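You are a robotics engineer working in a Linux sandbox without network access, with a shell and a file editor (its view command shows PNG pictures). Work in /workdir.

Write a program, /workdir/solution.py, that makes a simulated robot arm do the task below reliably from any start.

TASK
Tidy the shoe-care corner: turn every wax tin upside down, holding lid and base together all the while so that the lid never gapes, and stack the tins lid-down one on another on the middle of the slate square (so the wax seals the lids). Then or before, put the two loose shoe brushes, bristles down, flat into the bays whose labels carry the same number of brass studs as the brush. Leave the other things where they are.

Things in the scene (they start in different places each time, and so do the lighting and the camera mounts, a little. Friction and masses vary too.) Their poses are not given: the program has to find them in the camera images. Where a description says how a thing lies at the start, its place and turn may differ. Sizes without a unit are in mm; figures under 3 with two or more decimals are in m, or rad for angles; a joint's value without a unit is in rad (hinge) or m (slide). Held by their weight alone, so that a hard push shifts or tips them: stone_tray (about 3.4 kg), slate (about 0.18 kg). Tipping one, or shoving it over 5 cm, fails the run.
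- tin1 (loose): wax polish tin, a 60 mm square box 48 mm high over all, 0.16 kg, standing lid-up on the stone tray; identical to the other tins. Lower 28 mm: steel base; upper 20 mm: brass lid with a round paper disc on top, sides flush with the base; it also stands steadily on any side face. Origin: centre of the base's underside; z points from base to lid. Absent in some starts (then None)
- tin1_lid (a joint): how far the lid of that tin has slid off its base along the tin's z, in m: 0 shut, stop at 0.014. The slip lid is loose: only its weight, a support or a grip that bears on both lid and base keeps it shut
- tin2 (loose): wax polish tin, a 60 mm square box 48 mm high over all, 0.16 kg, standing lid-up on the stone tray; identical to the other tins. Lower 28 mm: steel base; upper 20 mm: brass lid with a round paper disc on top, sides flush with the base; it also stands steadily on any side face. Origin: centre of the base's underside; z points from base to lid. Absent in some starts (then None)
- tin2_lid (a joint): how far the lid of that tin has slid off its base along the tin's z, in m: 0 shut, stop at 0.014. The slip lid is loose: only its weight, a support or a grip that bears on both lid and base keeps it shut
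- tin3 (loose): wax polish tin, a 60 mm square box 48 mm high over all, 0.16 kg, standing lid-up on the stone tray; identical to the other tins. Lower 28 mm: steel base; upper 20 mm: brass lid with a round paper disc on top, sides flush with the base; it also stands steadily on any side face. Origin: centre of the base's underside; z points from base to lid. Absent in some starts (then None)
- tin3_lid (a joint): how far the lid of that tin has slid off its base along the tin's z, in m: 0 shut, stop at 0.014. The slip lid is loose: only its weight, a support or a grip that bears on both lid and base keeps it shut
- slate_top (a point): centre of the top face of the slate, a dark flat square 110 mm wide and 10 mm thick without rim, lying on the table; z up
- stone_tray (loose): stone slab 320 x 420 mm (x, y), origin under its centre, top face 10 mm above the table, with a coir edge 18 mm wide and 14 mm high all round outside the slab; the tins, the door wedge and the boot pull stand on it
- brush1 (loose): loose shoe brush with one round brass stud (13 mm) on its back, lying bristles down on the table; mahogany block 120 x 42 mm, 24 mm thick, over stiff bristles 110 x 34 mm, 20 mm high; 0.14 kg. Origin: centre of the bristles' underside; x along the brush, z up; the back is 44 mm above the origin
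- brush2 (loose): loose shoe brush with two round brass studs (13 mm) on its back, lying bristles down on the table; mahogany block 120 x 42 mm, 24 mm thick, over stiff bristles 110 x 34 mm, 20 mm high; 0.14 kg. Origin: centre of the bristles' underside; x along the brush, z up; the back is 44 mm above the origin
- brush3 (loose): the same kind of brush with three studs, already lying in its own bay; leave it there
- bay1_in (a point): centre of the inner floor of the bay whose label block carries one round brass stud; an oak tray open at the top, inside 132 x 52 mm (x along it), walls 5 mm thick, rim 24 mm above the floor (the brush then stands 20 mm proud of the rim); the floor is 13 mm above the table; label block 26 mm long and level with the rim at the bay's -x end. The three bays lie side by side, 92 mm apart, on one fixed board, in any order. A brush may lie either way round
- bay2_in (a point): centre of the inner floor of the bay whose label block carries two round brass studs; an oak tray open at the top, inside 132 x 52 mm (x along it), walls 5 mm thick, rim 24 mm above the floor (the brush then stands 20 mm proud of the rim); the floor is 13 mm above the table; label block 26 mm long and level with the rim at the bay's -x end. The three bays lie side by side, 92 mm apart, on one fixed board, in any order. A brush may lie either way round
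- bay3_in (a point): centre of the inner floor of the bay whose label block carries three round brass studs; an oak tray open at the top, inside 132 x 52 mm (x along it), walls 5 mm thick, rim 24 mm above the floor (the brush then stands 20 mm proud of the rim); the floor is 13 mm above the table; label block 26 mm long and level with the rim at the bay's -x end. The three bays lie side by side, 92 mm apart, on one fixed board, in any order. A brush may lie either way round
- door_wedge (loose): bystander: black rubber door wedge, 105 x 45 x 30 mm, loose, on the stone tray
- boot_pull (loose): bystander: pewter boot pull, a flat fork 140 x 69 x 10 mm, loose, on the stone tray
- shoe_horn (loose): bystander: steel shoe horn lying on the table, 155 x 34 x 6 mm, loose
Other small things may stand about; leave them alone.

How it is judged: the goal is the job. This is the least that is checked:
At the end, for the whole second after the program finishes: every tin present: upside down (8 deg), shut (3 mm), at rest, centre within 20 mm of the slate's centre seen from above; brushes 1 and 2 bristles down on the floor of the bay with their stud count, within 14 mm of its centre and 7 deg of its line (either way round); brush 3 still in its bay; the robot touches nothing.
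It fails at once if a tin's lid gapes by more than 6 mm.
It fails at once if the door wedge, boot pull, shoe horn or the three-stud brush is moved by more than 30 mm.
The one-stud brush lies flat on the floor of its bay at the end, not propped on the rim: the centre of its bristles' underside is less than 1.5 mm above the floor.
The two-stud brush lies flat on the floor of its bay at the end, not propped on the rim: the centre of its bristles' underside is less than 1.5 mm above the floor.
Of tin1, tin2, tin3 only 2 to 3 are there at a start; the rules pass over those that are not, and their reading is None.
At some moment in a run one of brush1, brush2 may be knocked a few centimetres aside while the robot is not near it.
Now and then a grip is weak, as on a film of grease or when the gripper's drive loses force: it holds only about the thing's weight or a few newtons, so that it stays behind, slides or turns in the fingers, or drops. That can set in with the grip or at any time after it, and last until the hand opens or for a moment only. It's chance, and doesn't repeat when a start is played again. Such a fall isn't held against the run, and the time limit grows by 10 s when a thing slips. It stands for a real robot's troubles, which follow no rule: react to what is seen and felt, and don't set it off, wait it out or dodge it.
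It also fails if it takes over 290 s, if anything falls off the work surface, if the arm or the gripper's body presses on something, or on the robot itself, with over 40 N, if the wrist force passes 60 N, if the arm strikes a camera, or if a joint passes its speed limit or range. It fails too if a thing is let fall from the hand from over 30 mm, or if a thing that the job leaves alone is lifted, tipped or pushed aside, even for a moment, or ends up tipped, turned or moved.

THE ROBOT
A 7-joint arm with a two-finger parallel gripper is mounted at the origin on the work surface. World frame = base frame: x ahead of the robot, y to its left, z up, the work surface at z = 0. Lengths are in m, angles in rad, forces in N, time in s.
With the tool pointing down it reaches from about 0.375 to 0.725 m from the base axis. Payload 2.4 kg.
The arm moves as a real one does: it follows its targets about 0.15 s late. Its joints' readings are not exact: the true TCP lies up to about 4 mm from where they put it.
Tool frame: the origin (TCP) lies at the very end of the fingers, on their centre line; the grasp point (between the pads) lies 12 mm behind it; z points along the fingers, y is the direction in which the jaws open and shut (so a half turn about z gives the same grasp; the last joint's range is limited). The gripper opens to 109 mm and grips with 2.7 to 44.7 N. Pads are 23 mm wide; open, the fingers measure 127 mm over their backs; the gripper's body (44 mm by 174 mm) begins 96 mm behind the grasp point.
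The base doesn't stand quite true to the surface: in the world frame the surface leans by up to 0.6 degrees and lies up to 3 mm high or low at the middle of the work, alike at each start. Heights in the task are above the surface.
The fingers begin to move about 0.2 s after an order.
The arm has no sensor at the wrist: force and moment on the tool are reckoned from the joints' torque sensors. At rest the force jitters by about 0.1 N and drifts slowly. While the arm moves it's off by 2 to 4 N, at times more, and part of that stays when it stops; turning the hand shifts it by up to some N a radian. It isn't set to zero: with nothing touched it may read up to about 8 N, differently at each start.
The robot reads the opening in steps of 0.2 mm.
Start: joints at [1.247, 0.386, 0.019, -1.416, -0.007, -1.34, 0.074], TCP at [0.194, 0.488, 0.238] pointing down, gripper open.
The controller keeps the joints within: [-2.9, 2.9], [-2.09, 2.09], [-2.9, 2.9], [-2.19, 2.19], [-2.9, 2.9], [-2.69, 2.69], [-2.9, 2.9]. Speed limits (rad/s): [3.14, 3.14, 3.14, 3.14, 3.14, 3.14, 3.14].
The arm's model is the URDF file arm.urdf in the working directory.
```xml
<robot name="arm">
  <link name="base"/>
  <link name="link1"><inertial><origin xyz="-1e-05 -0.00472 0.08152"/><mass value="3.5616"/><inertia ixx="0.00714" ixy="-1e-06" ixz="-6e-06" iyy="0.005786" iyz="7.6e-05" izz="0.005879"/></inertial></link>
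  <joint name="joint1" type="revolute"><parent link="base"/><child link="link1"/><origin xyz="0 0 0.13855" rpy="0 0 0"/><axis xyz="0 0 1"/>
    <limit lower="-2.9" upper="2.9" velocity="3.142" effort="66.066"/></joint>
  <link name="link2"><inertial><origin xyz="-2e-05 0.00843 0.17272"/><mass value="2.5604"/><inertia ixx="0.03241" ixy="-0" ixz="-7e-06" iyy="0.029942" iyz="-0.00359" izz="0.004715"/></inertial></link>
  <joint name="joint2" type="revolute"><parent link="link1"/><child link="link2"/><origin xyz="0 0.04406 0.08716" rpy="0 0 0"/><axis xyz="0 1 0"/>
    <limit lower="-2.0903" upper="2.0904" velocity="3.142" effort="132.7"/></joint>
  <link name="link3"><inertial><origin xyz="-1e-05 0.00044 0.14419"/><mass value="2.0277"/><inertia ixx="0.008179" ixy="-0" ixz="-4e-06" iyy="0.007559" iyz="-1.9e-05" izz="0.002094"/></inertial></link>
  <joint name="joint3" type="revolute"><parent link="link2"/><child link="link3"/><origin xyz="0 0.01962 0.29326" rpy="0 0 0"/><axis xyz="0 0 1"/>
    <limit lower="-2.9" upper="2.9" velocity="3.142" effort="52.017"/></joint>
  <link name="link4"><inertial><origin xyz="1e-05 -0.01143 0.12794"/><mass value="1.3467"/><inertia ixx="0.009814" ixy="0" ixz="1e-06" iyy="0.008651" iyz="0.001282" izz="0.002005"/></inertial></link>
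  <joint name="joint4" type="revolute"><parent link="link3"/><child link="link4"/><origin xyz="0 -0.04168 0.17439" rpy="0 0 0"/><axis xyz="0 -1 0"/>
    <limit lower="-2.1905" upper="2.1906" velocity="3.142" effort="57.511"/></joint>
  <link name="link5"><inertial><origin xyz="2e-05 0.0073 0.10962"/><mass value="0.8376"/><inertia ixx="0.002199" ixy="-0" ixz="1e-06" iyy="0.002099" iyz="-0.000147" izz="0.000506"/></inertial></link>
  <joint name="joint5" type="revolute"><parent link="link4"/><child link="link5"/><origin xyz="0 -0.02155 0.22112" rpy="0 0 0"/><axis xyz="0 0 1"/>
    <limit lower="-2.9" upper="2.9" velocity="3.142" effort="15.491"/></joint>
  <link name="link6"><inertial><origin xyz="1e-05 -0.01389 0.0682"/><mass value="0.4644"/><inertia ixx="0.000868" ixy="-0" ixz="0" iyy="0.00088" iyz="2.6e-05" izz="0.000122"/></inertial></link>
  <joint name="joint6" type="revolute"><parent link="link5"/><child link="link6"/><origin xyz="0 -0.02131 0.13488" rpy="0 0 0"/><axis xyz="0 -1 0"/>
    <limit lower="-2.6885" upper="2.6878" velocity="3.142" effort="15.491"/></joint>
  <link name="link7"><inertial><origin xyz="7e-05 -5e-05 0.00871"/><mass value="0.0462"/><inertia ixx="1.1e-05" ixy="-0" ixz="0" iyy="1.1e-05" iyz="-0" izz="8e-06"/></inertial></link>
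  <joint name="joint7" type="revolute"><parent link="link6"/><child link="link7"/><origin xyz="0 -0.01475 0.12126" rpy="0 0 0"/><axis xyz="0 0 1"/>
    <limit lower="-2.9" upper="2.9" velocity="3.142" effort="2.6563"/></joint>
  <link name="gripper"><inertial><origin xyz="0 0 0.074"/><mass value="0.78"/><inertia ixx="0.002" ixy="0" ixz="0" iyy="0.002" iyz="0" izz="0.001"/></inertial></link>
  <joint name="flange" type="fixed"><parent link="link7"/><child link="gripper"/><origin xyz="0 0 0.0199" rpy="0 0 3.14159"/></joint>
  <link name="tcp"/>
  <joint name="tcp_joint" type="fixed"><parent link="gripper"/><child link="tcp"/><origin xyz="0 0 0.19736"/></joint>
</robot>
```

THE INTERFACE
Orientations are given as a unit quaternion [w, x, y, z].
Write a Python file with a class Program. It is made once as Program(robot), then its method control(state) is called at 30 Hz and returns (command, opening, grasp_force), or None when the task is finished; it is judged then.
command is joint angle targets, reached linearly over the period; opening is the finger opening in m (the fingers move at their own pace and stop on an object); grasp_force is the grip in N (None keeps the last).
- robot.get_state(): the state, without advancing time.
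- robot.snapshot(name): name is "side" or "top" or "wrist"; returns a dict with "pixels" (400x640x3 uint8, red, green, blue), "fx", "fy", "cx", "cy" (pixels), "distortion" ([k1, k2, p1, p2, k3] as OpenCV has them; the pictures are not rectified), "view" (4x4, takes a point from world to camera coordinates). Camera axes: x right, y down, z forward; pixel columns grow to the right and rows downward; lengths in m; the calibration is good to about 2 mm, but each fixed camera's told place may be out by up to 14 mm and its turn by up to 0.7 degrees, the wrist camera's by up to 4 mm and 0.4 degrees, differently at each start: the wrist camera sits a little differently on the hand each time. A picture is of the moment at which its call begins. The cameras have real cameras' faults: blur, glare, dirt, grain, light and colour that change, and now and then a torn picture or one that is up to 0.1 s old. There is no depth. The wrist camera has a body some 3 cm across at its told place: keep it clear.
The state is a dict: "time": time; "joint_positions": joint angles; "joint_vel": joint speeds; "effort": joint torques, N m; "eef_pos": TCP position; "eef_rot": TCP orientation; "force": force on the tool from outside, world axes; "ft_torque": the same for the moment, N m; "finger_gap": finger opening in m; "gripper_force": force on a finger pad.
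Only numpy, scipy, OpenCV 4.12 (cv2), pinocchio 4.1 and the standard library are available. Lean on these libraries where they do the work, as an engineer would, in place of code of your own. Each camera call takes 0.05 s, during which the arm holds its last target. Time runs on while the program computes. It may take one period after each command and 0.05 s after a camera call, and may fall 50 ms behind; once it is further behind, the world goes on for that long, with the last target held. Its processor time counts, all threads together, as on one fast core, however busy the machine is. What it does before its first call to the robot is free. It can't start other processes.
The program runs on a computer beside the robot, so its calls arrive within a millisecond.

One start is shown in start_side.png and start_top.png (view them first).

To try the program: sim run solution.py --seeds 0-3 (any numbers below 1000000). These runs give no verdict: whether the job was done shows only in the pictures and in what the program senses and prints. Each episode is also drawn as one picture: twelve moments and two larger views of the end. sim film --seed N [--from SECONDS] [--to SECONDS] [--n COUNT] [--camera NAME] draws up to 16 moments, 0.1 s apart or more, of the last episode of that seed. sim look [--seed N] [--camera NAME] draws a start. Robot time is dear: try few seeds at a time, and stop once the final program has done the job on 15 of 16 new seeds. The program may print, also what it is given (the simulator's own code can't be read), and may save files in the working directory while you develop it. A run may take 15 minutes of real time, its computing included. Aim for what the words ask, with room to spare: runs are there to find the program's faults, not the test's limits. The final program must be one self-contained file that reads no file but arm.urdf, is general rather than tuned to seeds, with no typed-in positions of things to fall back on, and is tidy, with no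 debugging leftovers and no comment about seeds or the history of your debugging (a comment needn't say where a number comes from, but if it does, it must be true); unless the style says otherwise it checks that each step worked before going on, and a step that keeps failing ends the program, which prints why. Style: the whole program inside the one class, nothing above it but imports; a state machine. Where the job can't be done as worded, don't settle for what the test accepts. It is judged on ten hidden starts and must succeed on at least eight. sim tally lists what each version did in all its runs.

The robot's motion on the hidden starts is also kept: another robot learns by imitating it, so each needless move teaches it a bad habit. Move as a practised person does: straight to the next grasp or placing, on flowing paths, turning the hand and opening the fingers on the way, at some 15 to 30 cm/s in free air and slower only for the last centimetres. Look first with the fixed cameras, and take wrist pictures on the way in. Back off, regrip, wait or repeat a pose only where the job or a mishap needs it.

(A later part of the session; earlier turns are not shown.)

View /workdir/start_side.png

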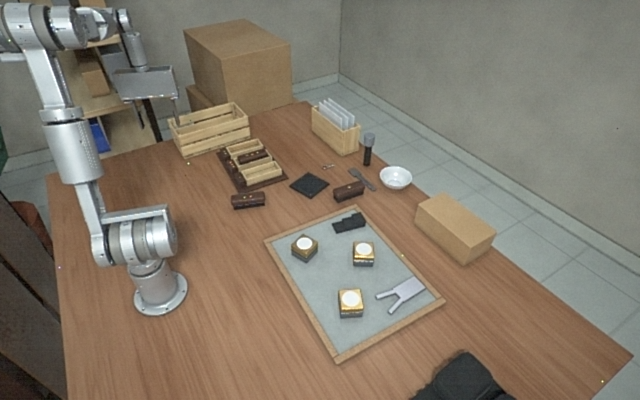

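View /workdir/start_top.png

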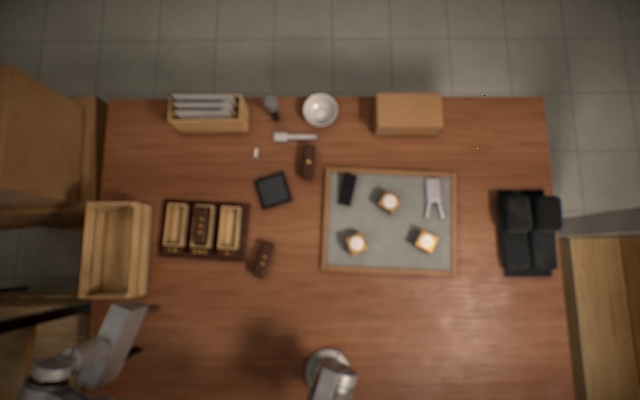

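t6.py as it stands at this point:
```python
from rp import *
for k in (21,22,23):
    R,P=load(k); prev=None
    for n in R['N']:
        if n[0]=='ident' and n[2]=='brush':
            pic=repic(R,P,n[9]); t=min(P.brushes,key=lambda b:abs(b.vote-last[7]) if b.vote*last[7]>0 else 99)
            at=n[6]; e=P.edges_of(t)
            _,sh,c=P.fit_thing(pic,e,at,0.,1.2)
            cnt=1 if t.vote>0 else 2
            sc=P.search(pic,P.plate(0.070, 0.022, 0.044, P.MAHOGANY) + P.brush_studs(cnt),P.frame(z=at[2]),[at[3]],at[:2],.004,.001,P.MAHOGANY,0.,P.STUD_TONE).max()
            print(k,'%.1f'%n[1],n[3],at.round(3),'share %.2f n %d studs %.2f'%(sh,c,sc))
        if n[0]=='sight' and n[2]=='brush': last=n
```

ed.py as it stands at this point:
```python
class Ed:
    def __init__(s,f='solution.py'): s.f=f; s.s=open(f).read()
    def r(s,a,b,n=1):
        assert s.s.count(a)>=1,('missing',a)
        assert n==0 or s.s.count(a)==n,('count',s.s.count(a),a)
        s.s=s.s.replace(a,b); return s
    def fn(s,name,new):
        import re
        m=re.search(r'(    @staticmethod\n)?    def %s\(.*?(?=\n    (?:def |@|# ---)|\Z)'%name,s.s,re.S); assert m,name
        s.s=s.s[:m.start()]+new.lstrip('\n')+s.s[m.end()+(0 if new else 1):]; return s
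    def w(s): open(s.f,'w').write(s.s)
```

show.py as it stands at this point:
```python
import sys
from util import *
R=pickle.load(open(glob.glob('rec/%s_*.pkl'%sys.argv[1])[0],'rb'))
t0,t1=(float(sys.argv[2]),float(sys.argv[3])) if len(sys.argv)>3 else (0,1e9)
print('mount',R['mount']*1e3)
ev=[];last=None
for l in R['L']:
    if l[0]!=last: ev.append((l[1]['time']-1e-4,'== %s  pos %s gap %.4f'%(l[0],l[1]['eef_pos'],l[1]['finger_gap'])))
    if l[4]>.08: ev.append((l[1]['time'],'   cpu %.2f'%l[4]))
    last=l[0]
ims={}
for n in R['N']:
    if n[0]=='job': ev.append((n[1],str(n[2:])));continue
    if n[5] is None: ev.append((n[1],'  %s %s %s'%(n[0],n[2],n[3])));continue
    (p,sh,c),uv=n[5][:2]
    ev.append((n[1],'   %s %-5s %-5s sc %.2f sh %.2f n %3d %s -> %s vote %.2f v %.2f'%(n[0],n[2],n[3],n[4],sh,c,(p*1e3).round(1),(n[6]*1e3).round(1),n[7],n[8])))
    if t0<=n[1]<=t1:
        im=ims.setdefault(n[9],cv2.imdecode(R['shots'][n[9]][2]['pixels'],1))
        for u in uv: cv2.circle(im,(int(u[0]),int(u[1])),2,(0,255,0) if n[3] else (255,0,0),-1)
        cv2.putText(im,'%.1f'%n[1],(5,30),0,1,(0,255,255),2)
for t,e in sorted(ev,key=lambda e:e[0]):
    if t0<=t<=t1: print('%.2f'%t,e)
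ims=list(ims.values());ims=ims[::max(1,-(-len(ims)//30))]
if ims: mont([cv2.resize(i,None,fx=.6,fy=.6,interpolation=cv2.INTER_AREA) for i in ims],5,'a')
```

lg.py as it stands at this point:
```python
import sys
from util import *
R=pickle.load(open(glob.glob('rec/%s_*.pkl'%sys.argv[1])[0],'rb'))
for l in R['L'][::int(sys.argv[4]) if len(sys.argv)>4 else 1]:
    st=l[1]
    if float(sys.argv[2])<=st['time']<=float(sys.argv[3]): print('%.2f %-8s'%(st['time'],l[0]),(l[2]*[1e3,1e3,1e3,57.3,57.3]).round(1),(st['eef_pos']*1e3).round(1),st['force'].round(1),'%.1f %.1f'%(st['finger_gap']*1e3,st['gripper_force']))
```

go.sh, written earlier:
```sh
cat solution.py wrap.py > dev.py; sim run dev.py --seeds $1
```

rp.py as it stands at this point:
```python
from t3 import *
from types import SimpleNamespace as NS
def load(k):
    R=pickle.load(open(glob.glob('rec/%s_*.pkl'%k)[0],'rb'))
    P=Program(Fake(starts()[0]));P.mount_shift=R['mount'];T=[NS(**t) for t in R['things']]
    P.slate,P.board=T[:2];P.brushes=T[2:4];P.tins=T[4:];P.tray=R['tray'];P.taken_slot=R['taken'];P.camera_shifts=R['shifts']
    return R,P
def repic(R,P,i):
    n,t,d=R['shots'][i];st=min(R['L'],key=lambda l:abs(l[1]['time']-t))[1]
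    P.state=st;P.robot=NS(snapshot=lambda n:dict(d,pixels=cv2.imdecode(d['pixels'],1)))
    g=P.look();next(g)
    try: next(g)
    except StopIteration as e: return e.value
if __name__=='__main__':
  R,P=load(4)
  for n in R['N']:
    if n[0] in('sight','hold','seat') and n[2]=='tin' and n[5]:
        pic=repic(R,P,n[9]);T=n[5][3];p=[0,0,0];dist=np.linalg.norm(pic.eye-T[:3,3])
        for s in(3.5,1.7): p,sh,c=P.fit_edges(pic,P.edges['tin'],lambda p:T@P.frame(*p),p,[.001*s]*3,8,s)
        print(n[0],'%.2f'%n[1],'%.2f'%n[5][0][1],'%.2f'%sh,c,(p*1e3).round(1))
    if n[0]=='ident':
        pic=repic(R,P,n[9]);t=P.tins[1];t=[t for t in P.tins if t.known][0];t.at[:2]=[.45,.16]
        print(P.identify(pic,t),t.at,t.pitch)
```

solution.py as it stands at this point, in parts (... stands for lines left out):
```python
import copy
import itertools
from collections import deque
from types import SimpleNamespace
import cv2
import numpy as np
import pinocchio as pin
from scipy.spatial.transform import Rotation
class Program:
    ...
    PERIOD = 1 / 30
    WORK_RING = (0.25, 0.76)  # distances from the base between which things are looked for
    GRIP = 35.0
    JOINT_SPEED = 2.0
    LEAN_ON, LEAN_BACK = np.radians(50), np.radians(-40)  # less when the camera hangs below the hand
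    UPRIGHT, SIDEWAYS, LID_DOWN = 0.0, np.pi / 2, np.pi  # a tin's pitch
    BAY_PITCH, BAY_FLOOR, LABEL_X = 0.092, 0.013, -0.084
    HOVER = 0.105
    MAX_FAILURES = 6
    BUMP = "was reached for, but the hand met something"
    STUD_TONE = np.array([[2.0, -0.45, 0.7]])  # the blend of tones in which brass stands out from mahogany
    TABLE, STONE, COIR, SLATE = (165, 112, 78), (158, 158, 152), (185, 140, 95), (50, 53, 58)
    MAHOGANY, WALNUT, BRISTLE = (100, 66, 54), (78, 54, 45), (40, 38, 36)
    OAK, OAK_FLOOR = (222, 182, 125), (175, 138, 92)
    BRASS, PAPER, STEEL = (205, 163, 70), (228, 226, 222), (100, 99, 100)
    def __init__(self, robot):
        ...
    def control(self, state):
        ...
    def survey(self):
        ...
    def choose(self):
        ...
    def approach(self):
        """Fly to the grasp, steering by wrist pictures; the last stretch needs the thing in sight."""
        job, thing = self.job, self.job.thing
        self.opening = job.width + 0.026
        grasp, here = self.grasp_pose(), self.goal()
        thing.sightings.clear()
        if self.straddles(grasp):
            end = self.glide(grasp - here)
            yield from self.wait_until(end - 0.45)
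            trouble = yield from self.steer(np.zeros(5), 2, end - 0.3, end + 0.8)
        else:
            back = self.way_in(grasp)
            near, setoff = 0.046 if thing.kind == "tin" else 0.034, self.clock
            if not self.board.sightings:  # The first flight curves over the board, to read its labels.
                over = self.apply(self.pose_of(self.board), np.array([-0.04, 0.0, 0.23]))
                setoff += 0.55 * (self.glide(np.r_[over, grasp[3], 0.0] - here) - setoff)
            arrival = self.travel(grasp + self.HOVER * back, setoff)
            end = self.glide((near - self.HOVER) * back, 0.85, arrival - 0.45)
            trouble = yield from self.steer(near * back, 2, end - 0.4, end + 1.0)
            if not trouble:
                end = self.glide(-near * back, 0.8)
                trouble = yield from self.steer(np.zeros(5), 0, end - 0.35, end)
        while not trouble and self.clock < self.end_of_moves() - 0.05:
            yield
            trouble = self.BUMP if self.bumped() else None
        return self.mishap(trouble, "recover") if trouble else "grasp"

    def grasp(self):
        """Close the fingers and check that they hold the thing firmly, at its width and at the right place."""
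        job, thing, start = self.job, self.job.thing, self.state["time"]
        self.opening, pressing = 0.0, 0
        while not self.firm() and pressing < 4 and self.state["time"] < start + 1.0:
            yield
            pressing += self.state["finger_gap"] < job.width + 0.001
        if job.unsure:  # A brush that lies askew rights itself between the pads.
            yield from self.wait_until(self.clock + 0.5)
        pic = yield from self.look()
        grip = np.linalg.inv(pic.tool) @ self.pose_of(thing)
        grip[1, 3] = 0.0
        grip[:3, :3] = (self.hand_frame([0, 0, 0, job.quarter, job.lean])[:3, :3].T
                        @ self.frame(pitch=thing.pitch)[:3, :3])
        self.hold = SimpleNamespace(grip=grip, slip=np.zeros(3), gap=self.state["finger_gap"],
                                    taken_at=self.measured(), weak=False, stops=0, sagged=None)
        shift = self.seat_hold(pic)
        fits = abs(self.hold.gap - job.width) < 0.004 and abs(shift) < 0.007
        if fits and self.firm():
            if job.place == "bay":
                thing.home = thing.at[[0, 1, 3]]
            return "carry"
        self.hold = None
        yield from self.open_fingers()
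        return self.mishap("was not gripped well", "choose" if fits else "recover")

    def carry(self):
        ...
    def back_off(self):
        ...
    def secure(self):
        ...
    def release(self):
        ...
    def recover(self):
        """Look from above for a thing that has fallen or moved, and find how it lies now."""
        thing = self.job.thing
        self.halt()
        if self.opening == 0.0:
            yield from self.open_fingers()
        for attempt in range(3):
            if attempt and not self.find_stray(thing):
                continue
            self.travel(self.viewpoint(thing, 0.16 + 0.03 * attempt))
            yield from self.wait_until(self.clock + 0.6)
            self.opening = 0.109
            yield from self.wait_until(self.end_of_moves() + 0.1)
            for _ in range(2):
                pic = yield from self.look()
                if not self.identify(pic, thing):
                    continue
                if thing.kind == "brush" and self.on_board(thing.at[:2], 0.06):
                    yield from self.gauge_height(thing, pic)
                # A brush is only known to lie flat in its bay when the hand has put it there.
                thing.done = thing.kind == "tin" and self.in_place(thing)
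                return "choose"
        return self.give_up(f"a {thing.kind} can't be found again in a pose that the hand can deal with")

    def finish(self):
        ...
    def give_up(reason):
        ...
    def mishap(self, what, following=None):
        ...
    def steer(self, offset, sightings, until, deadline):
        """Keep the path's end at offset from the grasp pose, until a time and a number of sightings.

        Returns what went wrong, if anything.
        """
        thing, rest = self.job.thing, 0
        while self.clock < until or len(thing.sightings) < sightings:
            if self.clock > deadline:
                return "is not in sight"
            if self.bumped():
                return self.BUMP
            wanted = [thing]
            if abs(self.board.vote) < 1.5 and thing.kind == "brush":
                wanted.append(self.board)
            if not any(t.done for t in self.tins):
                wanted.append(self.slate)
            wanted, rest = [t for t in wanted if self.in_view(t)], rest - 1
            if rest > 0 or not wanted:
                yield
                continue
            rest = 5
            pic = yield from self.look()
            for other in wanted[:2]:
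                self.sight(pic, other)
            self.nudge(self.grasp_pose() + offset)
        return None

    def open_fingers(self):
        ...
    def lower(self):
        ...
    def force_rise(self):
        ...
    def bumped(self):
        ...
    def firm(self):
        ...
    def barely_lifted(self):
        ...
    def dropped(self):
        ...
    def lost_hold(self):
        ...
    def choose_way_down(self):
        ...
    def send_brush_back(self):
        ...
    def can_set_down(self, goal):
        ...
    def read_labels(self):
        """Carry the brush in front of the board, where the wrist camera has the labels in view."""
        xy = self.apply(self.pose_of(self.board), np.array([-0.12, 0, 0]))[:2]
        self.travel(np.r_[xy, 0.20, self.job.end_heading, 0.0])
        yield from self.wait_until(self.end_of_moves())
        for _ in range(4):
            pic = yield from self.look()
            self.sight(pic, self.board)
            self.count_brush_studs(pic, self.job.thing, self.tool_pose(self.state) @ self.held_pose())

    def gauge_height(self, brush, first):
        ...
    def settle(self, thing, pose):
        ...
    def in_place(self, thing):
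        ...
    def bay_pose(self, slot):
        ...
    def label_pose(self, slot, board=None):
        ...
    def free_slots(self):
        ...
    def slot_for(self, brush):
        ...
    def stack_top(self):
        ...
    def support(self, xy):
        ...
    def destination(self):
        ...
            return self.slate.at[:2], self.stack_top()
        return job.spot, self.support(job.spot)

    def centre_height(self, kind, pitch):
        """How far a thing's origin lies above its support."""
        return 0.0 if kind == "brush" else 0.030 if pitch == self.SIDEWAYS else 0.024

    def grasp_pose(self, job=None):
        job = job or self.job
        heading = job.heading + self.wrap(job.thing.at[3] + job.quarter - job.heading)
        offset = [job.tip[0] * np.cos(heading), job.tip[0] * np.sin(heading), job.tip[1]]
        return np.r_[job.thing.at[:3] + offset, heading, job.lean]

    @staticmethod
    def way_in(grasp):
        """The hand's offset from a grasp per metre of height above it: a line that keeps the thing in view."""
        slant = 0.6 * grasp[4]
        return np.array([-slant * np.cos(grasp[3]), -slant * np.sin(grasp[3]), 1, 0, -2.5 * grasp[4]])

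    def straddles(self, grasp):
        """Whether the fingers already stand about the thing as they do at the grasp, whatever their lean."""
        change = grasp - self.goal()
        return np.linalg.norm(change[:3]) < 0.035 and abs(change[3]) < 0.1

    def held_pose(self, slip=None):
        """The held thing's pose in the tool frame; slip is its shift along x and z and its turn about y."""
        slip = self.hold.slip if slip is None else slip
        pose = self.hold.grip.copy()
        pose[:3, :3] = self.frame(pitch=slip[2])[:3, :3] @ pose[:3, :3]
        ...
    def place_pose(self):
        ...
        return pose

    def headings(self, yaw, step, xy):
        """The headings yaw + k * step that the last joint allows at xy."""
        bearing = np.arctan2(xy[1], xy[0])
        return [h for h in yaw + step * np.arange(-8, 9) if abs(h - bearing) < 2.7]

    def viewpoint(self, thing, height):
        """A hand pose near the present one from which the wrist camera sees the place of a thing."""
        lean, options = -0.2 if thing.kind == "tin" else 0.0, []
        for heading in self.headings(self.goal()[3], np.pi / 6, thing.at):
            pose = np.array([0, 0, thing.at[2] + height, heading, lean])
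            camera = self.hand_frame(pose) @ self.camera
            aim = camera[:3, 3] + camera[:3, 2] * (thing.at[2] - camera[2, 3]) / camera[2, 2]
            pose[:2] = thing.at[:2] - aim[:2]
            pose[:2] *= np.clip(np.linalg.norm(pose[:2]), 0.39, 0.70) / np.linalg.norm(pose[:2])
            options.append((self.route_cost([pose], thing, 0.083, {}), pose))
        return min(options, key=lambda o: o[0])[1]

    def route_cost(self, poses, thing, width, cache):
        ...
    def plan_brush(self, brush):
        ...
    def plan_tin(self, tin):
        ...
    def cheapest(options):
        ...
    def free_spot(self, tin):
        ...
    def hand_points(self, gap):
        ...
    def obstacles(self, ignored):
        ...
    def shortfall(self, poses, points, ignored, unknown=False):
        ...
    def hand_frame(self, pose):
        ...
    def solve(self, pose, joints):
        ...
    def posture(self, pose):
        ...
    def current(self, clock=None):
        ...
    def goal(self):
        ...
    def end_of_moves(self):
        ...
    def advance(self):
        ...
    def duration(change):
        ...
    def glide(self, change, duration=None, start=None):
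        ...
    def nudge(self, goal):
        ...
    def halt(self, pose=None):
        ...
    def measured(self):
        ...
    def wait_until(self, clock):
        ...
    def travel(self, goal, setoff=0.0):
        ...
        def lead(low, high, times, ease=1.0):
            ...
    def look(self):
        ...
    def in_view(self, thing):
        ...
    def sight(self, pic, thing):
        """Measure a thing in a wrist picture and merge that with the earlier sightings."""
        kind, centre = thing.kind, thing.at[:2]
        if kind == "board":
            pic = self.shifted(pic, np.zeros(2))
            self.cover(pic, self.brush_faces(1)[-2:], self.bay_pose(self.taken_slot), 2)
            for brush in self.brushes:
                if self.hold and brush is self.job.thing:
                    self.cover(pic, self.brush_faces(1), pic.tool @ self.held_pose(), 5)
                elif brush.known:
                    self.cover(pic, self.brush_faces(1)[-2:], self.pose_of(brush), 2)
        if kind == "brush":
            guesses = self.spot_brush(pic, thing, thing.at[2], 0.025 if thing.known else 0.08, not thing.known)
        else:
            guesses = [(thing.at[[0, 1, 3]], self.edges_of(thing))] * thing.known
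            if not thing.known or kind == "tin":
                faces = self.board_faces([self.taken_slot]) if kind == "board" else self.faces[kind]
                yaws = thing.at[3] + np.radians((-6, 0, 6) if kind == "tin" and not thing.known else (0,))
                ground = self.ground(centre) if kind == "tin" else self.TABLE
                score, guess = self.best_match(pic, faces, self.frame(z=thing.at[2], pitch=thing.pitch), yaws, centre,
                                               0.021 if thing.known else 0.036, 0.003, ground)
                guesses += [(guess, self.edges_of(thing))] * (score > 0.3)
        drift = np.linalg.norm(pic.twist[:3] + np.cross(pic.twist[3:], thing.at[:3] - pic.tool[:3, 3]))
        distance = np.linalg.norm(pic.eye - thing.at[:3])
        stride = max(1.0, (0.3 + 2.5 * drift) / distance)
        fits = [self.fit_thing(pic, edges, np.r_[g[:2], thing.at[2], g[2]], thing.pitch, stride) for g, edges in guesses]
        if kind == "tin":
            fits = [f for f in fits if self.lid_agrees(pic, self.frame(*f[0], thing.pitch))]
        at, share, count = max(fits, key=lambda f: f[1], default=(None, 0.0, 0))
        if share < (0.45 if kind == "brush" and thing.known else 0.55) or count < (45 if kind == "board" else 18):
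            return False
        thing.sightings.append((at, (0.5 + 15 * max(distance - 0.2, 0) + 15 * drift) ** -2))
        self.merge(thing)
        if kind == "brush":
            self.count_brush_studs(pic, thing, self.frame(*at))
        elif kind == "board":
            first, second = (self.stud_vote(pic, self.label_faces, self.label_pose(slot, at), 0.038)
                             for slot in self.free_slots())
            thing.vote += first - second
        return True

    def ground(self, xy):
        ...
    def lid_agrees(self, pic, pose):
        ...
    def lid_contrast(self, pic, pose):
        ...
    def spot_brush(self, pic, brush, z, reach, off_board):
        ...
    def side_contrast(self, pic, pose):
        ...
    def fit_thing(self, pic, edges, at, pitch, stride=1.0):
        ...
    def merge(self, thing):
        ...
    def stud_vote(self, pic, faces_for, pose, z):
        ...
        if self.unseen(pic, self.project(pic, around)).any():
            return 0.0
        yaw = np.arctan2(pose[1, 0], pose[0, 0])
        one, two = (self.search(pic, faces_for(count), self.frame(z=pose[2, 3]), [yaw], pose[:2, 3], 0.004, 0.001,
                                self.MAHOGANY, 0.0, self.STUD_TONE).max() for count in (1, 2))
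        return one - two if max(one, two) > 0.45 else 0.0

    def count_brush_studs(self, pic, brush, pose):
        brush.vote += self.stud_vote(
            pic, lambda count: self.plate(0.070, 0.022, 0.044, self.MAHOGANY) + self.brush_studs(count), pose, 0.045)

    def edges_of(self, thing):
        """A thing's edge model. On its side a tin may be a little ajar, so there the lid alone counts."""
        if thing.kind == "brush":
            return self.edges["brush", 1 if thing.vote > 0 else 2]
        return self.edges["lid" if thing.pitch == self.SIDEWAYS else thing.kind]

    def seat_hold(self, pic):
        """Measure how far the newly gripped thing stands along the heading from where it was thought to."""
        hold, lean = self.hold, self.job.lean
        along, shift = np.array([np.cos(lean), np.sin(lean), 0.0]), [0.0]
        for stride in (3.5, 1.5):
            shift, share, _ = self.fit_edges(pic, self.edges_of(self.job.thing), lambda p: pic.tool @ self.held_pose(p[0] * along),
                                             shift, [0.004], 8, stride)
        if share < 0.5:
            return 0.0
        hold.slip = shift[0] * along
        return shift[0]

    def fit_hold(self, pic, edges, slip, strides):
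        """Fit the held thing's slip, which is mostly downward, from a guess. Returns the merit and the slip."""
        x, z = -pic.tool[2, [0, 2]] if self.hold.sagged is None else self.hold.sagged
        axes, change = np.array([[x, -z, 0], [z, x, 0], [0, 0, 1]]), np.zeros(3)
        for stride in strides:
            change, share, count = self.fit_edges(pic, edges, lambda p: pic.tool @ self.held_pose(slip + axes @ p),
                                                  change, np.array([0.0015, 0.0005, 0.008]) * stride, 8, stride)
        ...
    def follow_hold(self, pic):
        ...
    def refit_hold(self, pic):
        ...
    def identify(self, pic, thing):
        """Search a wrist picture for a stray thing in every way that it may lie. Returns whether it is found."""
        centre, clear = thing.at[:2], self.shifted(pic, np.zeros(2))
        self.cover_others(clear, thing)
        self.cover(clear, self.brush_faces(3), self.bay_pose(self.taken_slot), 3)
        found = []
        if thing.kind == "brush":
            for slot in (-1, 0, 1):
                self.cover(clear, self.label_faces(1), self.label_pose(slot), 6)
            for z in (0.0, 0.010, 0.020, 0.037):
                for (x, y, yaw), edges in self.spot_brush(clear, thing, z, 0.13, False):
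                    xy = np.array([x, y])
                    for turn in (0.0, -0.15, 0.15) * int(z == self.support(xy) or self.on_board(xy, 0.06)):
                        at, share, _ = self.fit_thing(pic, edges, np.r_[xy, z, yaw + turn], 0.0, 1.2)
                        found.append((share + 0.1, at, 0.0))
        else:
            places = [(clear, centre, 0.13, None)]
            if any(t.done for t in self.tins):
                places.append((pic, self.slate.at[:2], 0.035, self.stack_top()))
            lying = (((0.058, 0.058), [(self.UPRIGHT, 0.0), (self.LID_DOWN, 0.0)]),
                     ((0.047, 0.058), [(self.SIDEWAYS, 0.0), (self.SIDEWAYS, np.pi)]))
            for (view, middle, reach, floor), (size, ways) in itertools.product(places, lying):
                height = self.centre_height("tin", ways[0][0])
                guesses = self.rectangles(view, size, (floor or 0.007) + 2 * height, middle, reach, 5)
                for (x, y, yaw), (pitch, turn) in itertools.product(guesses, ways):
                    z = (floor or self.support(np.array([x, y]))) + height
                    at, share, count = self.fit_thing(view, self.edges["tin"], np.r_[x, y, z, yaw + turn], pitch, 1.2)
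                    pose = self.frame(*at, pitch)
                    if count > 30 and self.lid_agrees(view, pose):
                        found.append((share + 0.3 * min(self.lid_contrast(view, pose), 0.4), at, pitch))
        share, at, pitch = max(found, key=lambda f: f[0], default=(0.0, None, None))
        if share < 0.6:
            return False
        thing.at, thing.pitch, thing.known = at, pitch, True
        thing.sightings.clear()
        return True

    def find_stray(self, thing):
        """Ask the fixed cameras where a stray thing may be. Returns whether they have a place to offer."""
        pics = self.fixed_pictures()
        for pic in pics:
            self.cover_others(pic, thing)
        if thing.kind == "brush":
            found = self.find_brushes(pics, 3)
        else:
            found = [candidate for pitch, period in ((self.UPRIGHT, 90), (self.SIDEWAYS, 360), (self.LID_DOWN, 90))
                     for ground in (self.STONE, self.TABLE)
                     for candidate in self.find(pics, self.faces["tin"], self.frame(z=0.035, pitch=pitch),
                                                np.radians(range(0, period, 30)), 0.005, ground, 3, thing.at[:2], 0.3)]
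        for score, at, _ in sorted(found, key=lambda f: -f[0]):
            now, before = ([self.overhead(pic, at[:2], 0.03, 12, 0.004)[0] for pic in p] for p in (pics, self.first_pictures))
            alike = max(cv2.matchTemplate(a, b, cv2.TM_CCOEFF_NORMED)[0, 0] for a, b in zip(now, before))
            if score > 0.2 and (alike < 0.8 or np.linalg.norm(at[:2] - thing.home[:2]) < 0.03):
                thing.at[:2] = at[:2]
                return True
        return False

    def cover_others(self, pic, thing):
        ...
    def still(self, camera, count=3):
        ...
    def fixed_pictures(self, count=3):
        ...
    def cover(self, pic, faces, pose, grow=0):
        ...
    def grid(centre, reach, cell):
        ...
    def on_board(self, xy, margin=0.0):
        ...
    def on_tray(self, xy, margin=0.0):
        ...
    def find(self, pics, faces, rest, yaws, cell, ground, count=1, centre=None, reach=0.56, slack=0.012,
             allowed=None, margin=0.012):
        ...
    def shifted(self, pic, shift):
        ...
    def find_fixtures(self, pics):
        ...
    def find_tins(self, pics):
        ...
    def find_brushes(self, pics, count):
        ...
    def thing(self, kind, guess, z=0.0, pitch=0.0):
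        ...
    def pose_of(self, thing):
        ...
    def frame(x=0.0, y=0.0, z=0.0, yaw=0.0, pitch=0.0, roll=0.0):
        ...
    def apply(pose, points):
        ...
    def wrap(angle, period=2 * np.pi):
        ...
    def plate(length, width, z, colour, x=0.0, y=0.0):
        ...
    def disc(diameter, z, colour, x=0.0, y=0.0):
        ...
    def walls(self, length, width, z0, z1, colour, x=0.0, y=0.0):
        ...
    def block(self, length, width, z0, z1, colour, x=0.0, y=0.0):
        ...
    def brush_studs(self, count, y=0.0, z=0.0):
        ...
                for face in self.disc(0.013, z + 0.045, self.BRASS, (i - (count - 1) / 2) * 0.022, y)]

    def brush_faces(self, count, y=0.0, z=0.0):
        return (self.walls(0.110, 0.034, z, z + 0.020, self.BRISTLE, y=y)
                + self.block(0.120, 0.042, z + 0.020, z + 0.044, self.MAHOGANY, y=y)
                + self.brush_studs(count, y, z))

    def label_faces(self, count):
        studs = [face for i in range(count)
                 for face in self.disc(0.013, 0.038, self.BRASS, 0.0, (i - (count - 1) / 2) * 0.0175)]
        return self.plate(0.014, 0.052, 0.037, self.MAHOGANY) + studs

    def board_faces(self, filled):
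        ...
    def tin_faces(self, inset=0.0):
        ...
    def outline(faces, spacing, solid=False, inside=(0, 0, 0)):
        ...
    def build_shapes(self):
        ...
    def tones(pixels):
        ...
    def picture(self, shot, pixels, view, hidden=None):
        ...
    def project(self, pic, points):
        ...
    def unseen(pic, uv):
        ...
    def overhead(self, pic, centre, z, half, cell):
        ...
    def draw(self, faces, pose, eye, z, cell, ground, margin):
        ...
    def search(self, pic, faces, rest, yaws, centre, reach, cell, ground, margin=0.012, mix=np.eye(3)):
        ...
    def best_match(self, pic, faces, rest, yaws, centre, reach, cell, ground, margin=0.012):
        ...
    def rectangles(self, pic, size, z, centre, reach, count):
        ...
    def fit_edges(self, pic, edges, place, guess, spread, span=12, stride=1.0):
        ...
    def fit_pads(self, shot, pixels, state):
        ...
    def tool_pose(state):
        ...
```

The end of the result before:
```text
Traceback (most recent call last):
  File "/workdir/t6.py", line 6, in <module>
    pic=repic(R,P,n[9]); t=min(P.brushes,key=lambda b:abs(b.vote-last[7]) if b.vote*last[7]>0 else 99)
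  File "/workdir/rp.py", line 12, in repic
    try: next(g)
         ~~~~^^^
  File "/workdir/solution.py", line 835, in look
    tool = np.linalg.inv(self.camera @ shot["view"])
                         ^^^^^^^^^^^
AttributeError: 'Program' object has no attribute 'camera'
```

```bash
cd /workdir && python - <<'E'
s=open('rp.py').read()
s=s.replace("    return R,P","    d=R['shots'][0][2];P.camera=np.linalg.inv(d['view']@P.tool_pose(R['L'][0][1]))\n    return R,P")
open('rp.py','w').write(s)
E
python t6.py
```

```text
21 9.1 True [ 0.395  0.308  0.    -1.908] share 0.47 n 30 studs 0.24
21 10.0 True [ 0.493  0.318  0.01  -3.084] share 0.79 n 56 studs 0.67
21 13.1 True [ 0.5    0.318  0.037 -2.89 ] share 0.68 n 56 studs 0.51
21 14.1 True [ 0.502  0.314  0.037 -3.108] share 0.79 n 56 studs 0.62
21 17.5 True [ 0.492  0.317  0.02  -3.21 ] share 0.61 n 56 studs 0.59
21 18.4 True [ 0.499  0.313  0.037 -3.112] share 0.71 n 56 studs 0.63
21 22.0 True [ 0.49   0.317  0.02  -3.245] share 0.55 n 56 studs 0.64
21 22.9 True [ 0.496  0.313  0.037 -3.108] share 0.80 n 56 studs 0.69
21 26.5 True [ 0.487  0.317  0.02  -2.915] share 0.70 n 56 studs 0.62
21 27.4 True [ 0.488  0.316  0.02  -3.115] share 0.80 n 56 studs 0.72
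22 8.9 True [0.557 0.527 0.037 0.034] share 0.56 n 41 studs 0.34
22 9.8 True [0.5   0.481 0.037 0.029] share 0.82 n 56 studs 0.72
22 13.4 True [0.491 0.492 0.02  0.019] share 0.73 n 56 studs 0.53
22 14.3 True [0.491 0.485 0.01  0.027] share 0.80 n 56 studs 0.81
22 17.6 True [0.489 0.505 0.02  0.   ] share 0.75 n 56 studs 0.88
22 18.6 True [0.49  0.504 0.02  0.046] share 0.79 n 52 studs 0.90
22 28.8 True [ 0.518  0.394  0.    -0.813] share 0.46 n 69 studs 0.49
22 29.7 True [0.504 0.408 0.02  0.09 ] share 0.64 n 72 studs 0.88
22 39.2 True [0.33  0.406 0.    0.389] share 0.78 n 72 studs 0.78
22 40.1 True [0.328 0.41  0.    0.521] share 0.71 n 72 studs 0.78
23 21.4 True [ 0.48   0.501  0.    -3.198] share 0.60 n 72 studs 0.69
23 22.3 True [ 0.492  0.495  0.037 -3.101] share 0.85 n 72 studs 0.63
23 32.6 True [0.401 0.391 0.01  4.745] share 0.60 n 70 studs 0.23
23 33.5 True [0.405 0.314 0.037 4.753] share 0.58 n 55 studs 0.54
23 38.5 False [0.405 0.314 0.037 4.722] share 0.53 n 72 studs 0.23
23 38.5 True [0.413 0.373 0.037 5.65 ] share 0.49 n 67 studs 0.49
23 39.5 True [0.434 0.299 0.    6.056] share 0.46 n 72 studs 0.41
23 42.4 False [0.436 0.309 0.    7.247] share 0.39 n 69 studs 0.29
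23 42.4 True [0.416 0.363 0.02  8.042] share 0.47 n 72 studs 0.00
23 43.4 False [0.416 0.363 0.02  8.042] share 0.40 n 58 studs -0.00
23 46.7 False [0.428 0.37  0.02  9.476] share 0.39 n 72 studs 0.07
23 46.8 False [0.428 0.37  0.02  9.476] share 0.49 n 72 studs 0.06
23 48.4 False [0.312 0.39  0.02  9.476] share 0.39 n 72 studs 0.07
23 48.5 False [0.312 0.39  0.02  9.476] share 0.26 n 72 studs 0.07
23 49.9 False [0.318 0.39  0.02  9.476] share 0.35 n 72 studs 0.09
23 50.0 False [0.318 0.39  0.02  9.476] share 0.33 n 72 studs 0.06
```

```bash
cd /workdir && cat > e2.py <<'E'
from ed import Ed
e=Ed()
e.r('''        for attempt in range(3):
            if attempt and not self.find_stray(thing):
                continue
            self.travel(self.viewpoint(thing, 0.16 + 0.03 * attempt))
''','''        for height, aside in ((0.16, 0.0), (0.19, 0.06), (0.19, -0.06)):
            if aside:
                self.find_stray(thing)
            self.travel(self.viewpoint(thing, height, aside))
''')
e.r('def viewpoint(self, thing, height):','def viewpoint(self, thing, height, aside):')
e.r('''            pose[:2] = thing.at[:2] - aim[:2]
''','''            pose[:2] = thing.at[:2] - aim[:2] + aside * camera[:2, 0]
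''')
e.r('''"""Ask the fixed cameras where a stray thing may be. Returns whether they have a place to offer."""''','''"""Ask the fixed cameras where a stray thing may be, and note the place if they have one to offer."""''')
e.r('''                thing.at[:2] = at[:2]
                return True
        return False
''','''                thing.at[:2] = at[:2]
                return
''')
e.r('''                        found.append((share + 0.1, at, 0.0))''','''                        studs = max(self.stud_match(pic, self.back_faces(n), self.frame(*at)) for n in (1, 2))
                        found.append(((share + studs) / 2, at, 0.0))''')
e.fn('stud_vote','''
    def stud_match(self, pic, faces, pose):
        yaw = np.arctan2(pose[1, 0], pose[0, 0])
        return self.search(pic, faces, self.frame(z=pose[2, 3]), [yaw], pose[:2, 3], 0.004, 0.001,
                           self.MAHOGANY, 0.0, self.STUD_TONE).max()

    def stud_vote(self, pic, faces_for, pose, z):
        """By how much one stud fits the picture better than two do; zero if they are out of sight."""
        around = self.apply(pose, np.array([[[x, y, z] for x in (-0.012, 0.012) for y in (-0.012, 0.012)]]))
        if self.unseen(pic, self.project(pic, around)).any():
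            return 0.0
        one, two = (self.stud_match(pic, faces_for(count), pose) for count in (1, 2))
        return one - two if max(one, two) > 0.45 else 0.0
''')
e.fn('count_brush_studs','''
    def count_brush_studs(self, pic, brush, pose):
        brush.vote += self.stud_vote(pic, self.back_faces, pose, 0.045)
''')
e.r('''    def label_faces(self''','''    def back_faces(self, count):
        return self.plate(0.070, 0.022, 0.044, self.MAHOGANY) + self.brush_studs(count)

    def label_faces(self''')
e.fn('grasp_pose','''
    def grasp_pose(self, job=None):
        job = job or self.job
        at = self.seat_in_bay(job.thing.at) if job.unsure else job.thing.at
        heading = job.heading + self.wrap(at[3] + job.quarter - job.heading)
        offset = [job.tip[0] * np.cos(heading), job.tip[0] * np.sin(heading), job.tip[1]]
        return np.r_[at[:3] + offset, heading, job.lean]

    def seat_in_bay(self, at):
        """Where a brush that leans in a bay comes to lie when the fingers close about the bay's middle."""
        turn = self.wrap(at[3] - self.board.at[3], np.pi)
        for bay in map(self.bay_pose, self.free_slots()):
            x, y, z = self.apply(np.linalg.inv(bay), at[:3])
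            if abs(x) < 0.012 and abs(y) < 0.035 and z < 0.018 and abs(turn) < 0.25:
                return np.r_[self.apply(bay, np.array([x, 0.0, 0.0])), at[3] - turn]
        return at
''')
e.r('''        self.opening = job.width + 0.026
        grasp, here''','''        self.opening = job.width + 0.026 + job.unsure
        grasp, here''')
e.r('''        shift = self.seat_hold(pic)
        fits = abs(self.hold.gap - job.width) < 0.004 and abs(shift) < 0.007
''','''        seated = self.seat_hold(pic)
        fits = abs(self.hold.gap - job.width) < 0.004 and seated
''')
e.fn('seat_hold','''
    def seat_hold(self, pic):
        """Measure the newly gripped thing's place along the heading. Returns whether it sits as it should."""
        job = self.job
        along, shift = np.array([np.cos(job.lean), np.sin(job.lean), 0.0]), [0.0]
        for stride in (3.5, 1.5):
            shift, share, _ = self.fit_edges(pic, self.edges_of(job.thing),
                                             lambda p: pic.tool @ self.held_pose(p[0] * along),
                                             shift, [0.004], 8, stride)
        if share < 0.5:
            return not job.unsure  # A poor picture alone doesn't undo a grasp that was made in full sight.
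        self.hold.slip = shift[0] * along
        return abs(shift[0]) < 0.007
''')
e.w()
E
python e2.py; echo "[],{('brush','bay',1):[0,.011,.02,0,0],('tin','stack',0):[-.13,0,-.01,.3,0],('tin','spot',1):[.02,0,.018,.5,0]}" > inject.txt; sh go.sh 14
```

```text
seed 14: ran (42.65 s, 2.1 s of it while the program computed)
  peaks (forces smoothed over 0.04 s; joint_speed as a share of its limit): {'wrist_N': 6.38, 'joint_speed': 0.38}
  printed:
    14.4 s: the brush is not seen in its place.
    19.2 s: the brush was not gripped well.
    24.1 s: the brush was not gripped well.
    29.1 s: the brush was not gripped well.
    34.0 s: the brush was not gripped well.
    39.1 s: the brush was not gripped well.
    Stopped: a brush could not be put in its place in 6 tries.
    rec/24_15.pkl
seed 14 drawn, picture: /workdir/pics/film_39_14.png
1 run
```

```bash
cd /workdir && python show.py 24 14 25 | grep -v "hold brush True\|sight board" | head -60; python lg.py 24 17.4 19.2 3
```

View /workdir/pics/a.png

```text
mount [-2.2026  0.872  -1.5345]
14.21    sight brush True  sc 0.00 sh 0.55 n  56 [  476.4   512.1 -3070.1] -> [  476.4   512.1    13.  -3070.1] vote -3.81 v 0.01
14.21 ('offset', np.False_, array([-6.8, -3.4]))
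14.29    sight brush True  sc 0.00 sh 0.61 n  56 [  483.3   499.9 -3270.9] -> [  476.4   512.1    13.  -3070.1] vote -3.81 v 0.02
14.29 ('offset', np.False_, array([-6.7, -3.5]))
14.37 == recover  pos [0.4836 0.5266 0.0708] gap 0.0677
14.38    sight brush True  sc 0.00 sh 0.52 n  52 [  484.8   495.5 -3192. ] -> [  483.3   499.9    13.  -3270.9] vote -3.81 v 0.01
14.38 ('offset', np.False_, array([ -0.1, -16.1]))
15.32    cpu 0.17
15.32    ident brush True  sc 0.00 sh 0.00 n   0 [  479.7   501.4     0.  -3192.1] -> [  479.7   501.4     0.  -3192.1] vote 0.00 v 0.00
16.24 == approach  pos [0.4871 0.4353 0.1733] gap 0.1089
16.24    cpu 0.17
16.24    ident brush True  sc 0.00 sh 0.00 n   0 [  491.6   495.3    37.  -3099.6] -> [  491.6   495.3    37.  -3099.6] vote 0.00 v 0.00
16.24 ('brush', 'spot', array([ 0.485,  0.501,  0.017, -3.1  ]), array([ 2., -6.,  0.]))
16.32    sight brush True  sc 0.00 sh 0.79 n  72 [  485.5   498.9 -3088.9] -> [  485.5   498.9    17.3 -3088.9] vote -4.35 v 0.01
16.54    sight brush True  sc 0.00 sh 0.81 n  72 [  485.4   499.2 -3087.5] -> [  485.5   499.     17.3 -3088.4] vote -4.97 v 0.10
16.76    sight brush True  sc 0.00 sh 0.92 n  72 [  485.   500. -3081.] -> [  485.4   499.1    17.3 -3087.3] vote -5.64 v 0.21
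16.98    sight brush True  sc 0.00 sh 0.85 n  72 [  484.9   501.2 -3063.9] -> [  485.4   499.4    17.3 -3084.2] vote -6.30 v 0.23
17.06    sight brush True  sc 0.00 sh 0.61 n  72 [  484.9   499.9 -3088.9] -> [  485.3   499.5    17.3 -3085.1] vote -6.88 v 0.15
17.27    sight brush True  sc 0.00 sh 0.64 n  72 [  485.4   500.  -3273.3] -> [  485.3   499.6    17.3 -3127.8] vote -7.27 v 0.14
17.49    sight brush True  sc 0.00 sh 0.52 n  63 [  485.9   498.9 -3355.8] -> [  485.5   499.3    17.3 -3207. ] vote -7.27 v 0.10
17.77 == grasp  pos [0.4859 0.5152 0.0514] gap 0.0830
18.81    seat brush True  sc 0.00 sh 0.46 n  52 [0.] -> [0. 0. 0.] vote 0.00 v 26.32
19.19 == recover  pos [0.4846 0.5159 0.0455] gap 0.0583
20.23    cpu 0.15
20.23    ident brush True  sc 0.00 sh 0.00 n   0 [  479.3   501.1     0.  -2997.7] -> [  479.3   501.1     0.  -2997.7] vote 0.00 v 0.00
21.14 == approach  pos [0.4894 0.4333 0.1777] gap 0.1089
21.14    cpu 0.19
21.14    ident brush True  sc 0.00 sh 0.00 n   0 [  483.2   500.4    10.  -3079.6] -> [  483.2   500.4    10.  -3079.6] vote 0.00 v 0.00
21.14 ('brush', 'spot', array([ 0.482,  0.501,  0.009, -3.08 ]), array([ 4., -6.,  0.]))
21.27    sight brush True  sc 0.00 sh 0.74 n  72 [  482.8   500.7 -3075.7] -> [  482.8   500.7     8.8 -3075.7] vote -7.83 v 0.01
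21.49    sight brush True  sc 0.00 sh 0.76 n  72 [  482.6   501.  -3076.5] -> [  482.7   500.8     8.8 -3076. ] vote -8.46 v 0.10
21.71    sight brush True  sc 0.00 sh 0.89 n  72 [  482.1   501.2 -3081.6] -> [  482.6   500.9     8.8 -3076.9] vote -9.15 v 0.22
21.93    sight brush True  sc 0.00 sh 0.88 n  72 [  481.7   501.3 -3096.7] -> [  482.5   501.      8.8 -3079.8] vote -9.87 v 0.23
22.01    sight brush True  sc 0.00 sh 0.65 n  72 [  481.9   500.6 -3210.7] -> [  482.4   500.9     8.8 -3108.2] vote -10.47 v 0.15
22.23    sight brush True  sc 0.00 sh 0.62 n  72 [  481.6   500.3 -3252.3] -> [  482.2   500.7     8.8 -3145.3] vote -10.93 v 0.14
22.44    sight brush True  sc 0.00 sh 0.58 n  64 [  480.7   495.7 -3432.4] -> [  482.3   500.6     8.8 -3150.6] vote -10.93 v 0.10
22.72 == grasp  pos [0.483  0.515  0.0514] gap 0.0830
23.76    seat brush True  sc 0.00 sh 0.47 n  58 [1.2] -> [0. 0. 0.] vote 0.00 v 26.02
24.14 == recover  pos [0.4812 0.5159 0.0456] gap 0.0583
17.46 approach [484.7 516.1  57.    2.    0. ] [485.6 515.9  73.7] [1.4 2.3 0.7] 83.0 0.0
17.61 approach [484.8 516.1  50.2   2.    0. ] [486.4 514.6  60.9] [ 1.3  2.1 -0.1] 83.0 0.0
17.71 approach [484.9 516.1  46.9   2.    0. ] [486.2 515.   54.9] [1.1 2.2 0.2] 83.0 0.0
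17.81 grasp    [484.9 516.1  46.    2.    0. ] [485.7 515.3  50. ] [ 0.7  2.4 -0.4] 83.0 0.0
17.91 grasp    [484.9 516.1  46.    2.    0. ] [485.4 515.7  47.2] [ 0.7  1.9 -0.3] 83.0 0.0
18.01 grasp    [484.9 516.1  46.    2.    0. ] [485.1 516.   46.4] [ 0.7  1.7 -0.2] 81.3 0.0
18.11 grasp    [484.9 516.1  46.    2.    0. ] [485.  516.2  46.2] [ 1.   1.6 -0.3] 69.4 0.0
18.21 grasp    [484.9 516.1  46.    2.    0. ] [485.  516.2  46.2] [ 0.9  1.6 -0.3] 55.0 0.0
18.31 grasp    [484.9 516.1  46.    2.    0. ] [484.6 514.3  46.4] [ 0.3 -0.7  3.1] 44.7 26.1
18.41 grasp    [484.9 516.1  46.    2.    0. ] [484.6 514.3  46.4] [-0.  -0.4  3.7] 44.7 26.3
18.51 grasp    [484.9 516.1  46.    2.    0. ] [484.6 514.3  46.4] [-0.1 -0.1  3.5] 44.7 26.3
18.61 grasp    [484.9 516.1  46.    2.    0. ] [484.6 514.3  46.4] [-0.1 -0.4  3.5] 44.7 26.3
18.71 grasp    [484.9 516.1  46.    2.    0. ] [484.6 514.3  46.4] [ 0.2 -0.5  3.5] 44.7 26.3
18.81 grasp    [484.9 516.1  46.    2.    0. ] [484.6 514.3  46.4] [ 0.3 -0.4  3.4] 44.7 26.3
18.96 grasp    [484.9 516.1  46.    2.    0. ] [484.6 514.3  46.4] [ 0.1 -0.4  3.5] 44.7 26.3
19.06 grasp    [484.9 516.1  46.    2.    0. ] [484.6 514.3  46.4] [ 0.4 -0.4  3.5] 44.7 26.3
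19.16 grasp    [484.9 516.1  46.    2.    0. ] [484.9 516.   45.6] [ 1.7  1.9 -1. ] 53.7 0.0
```

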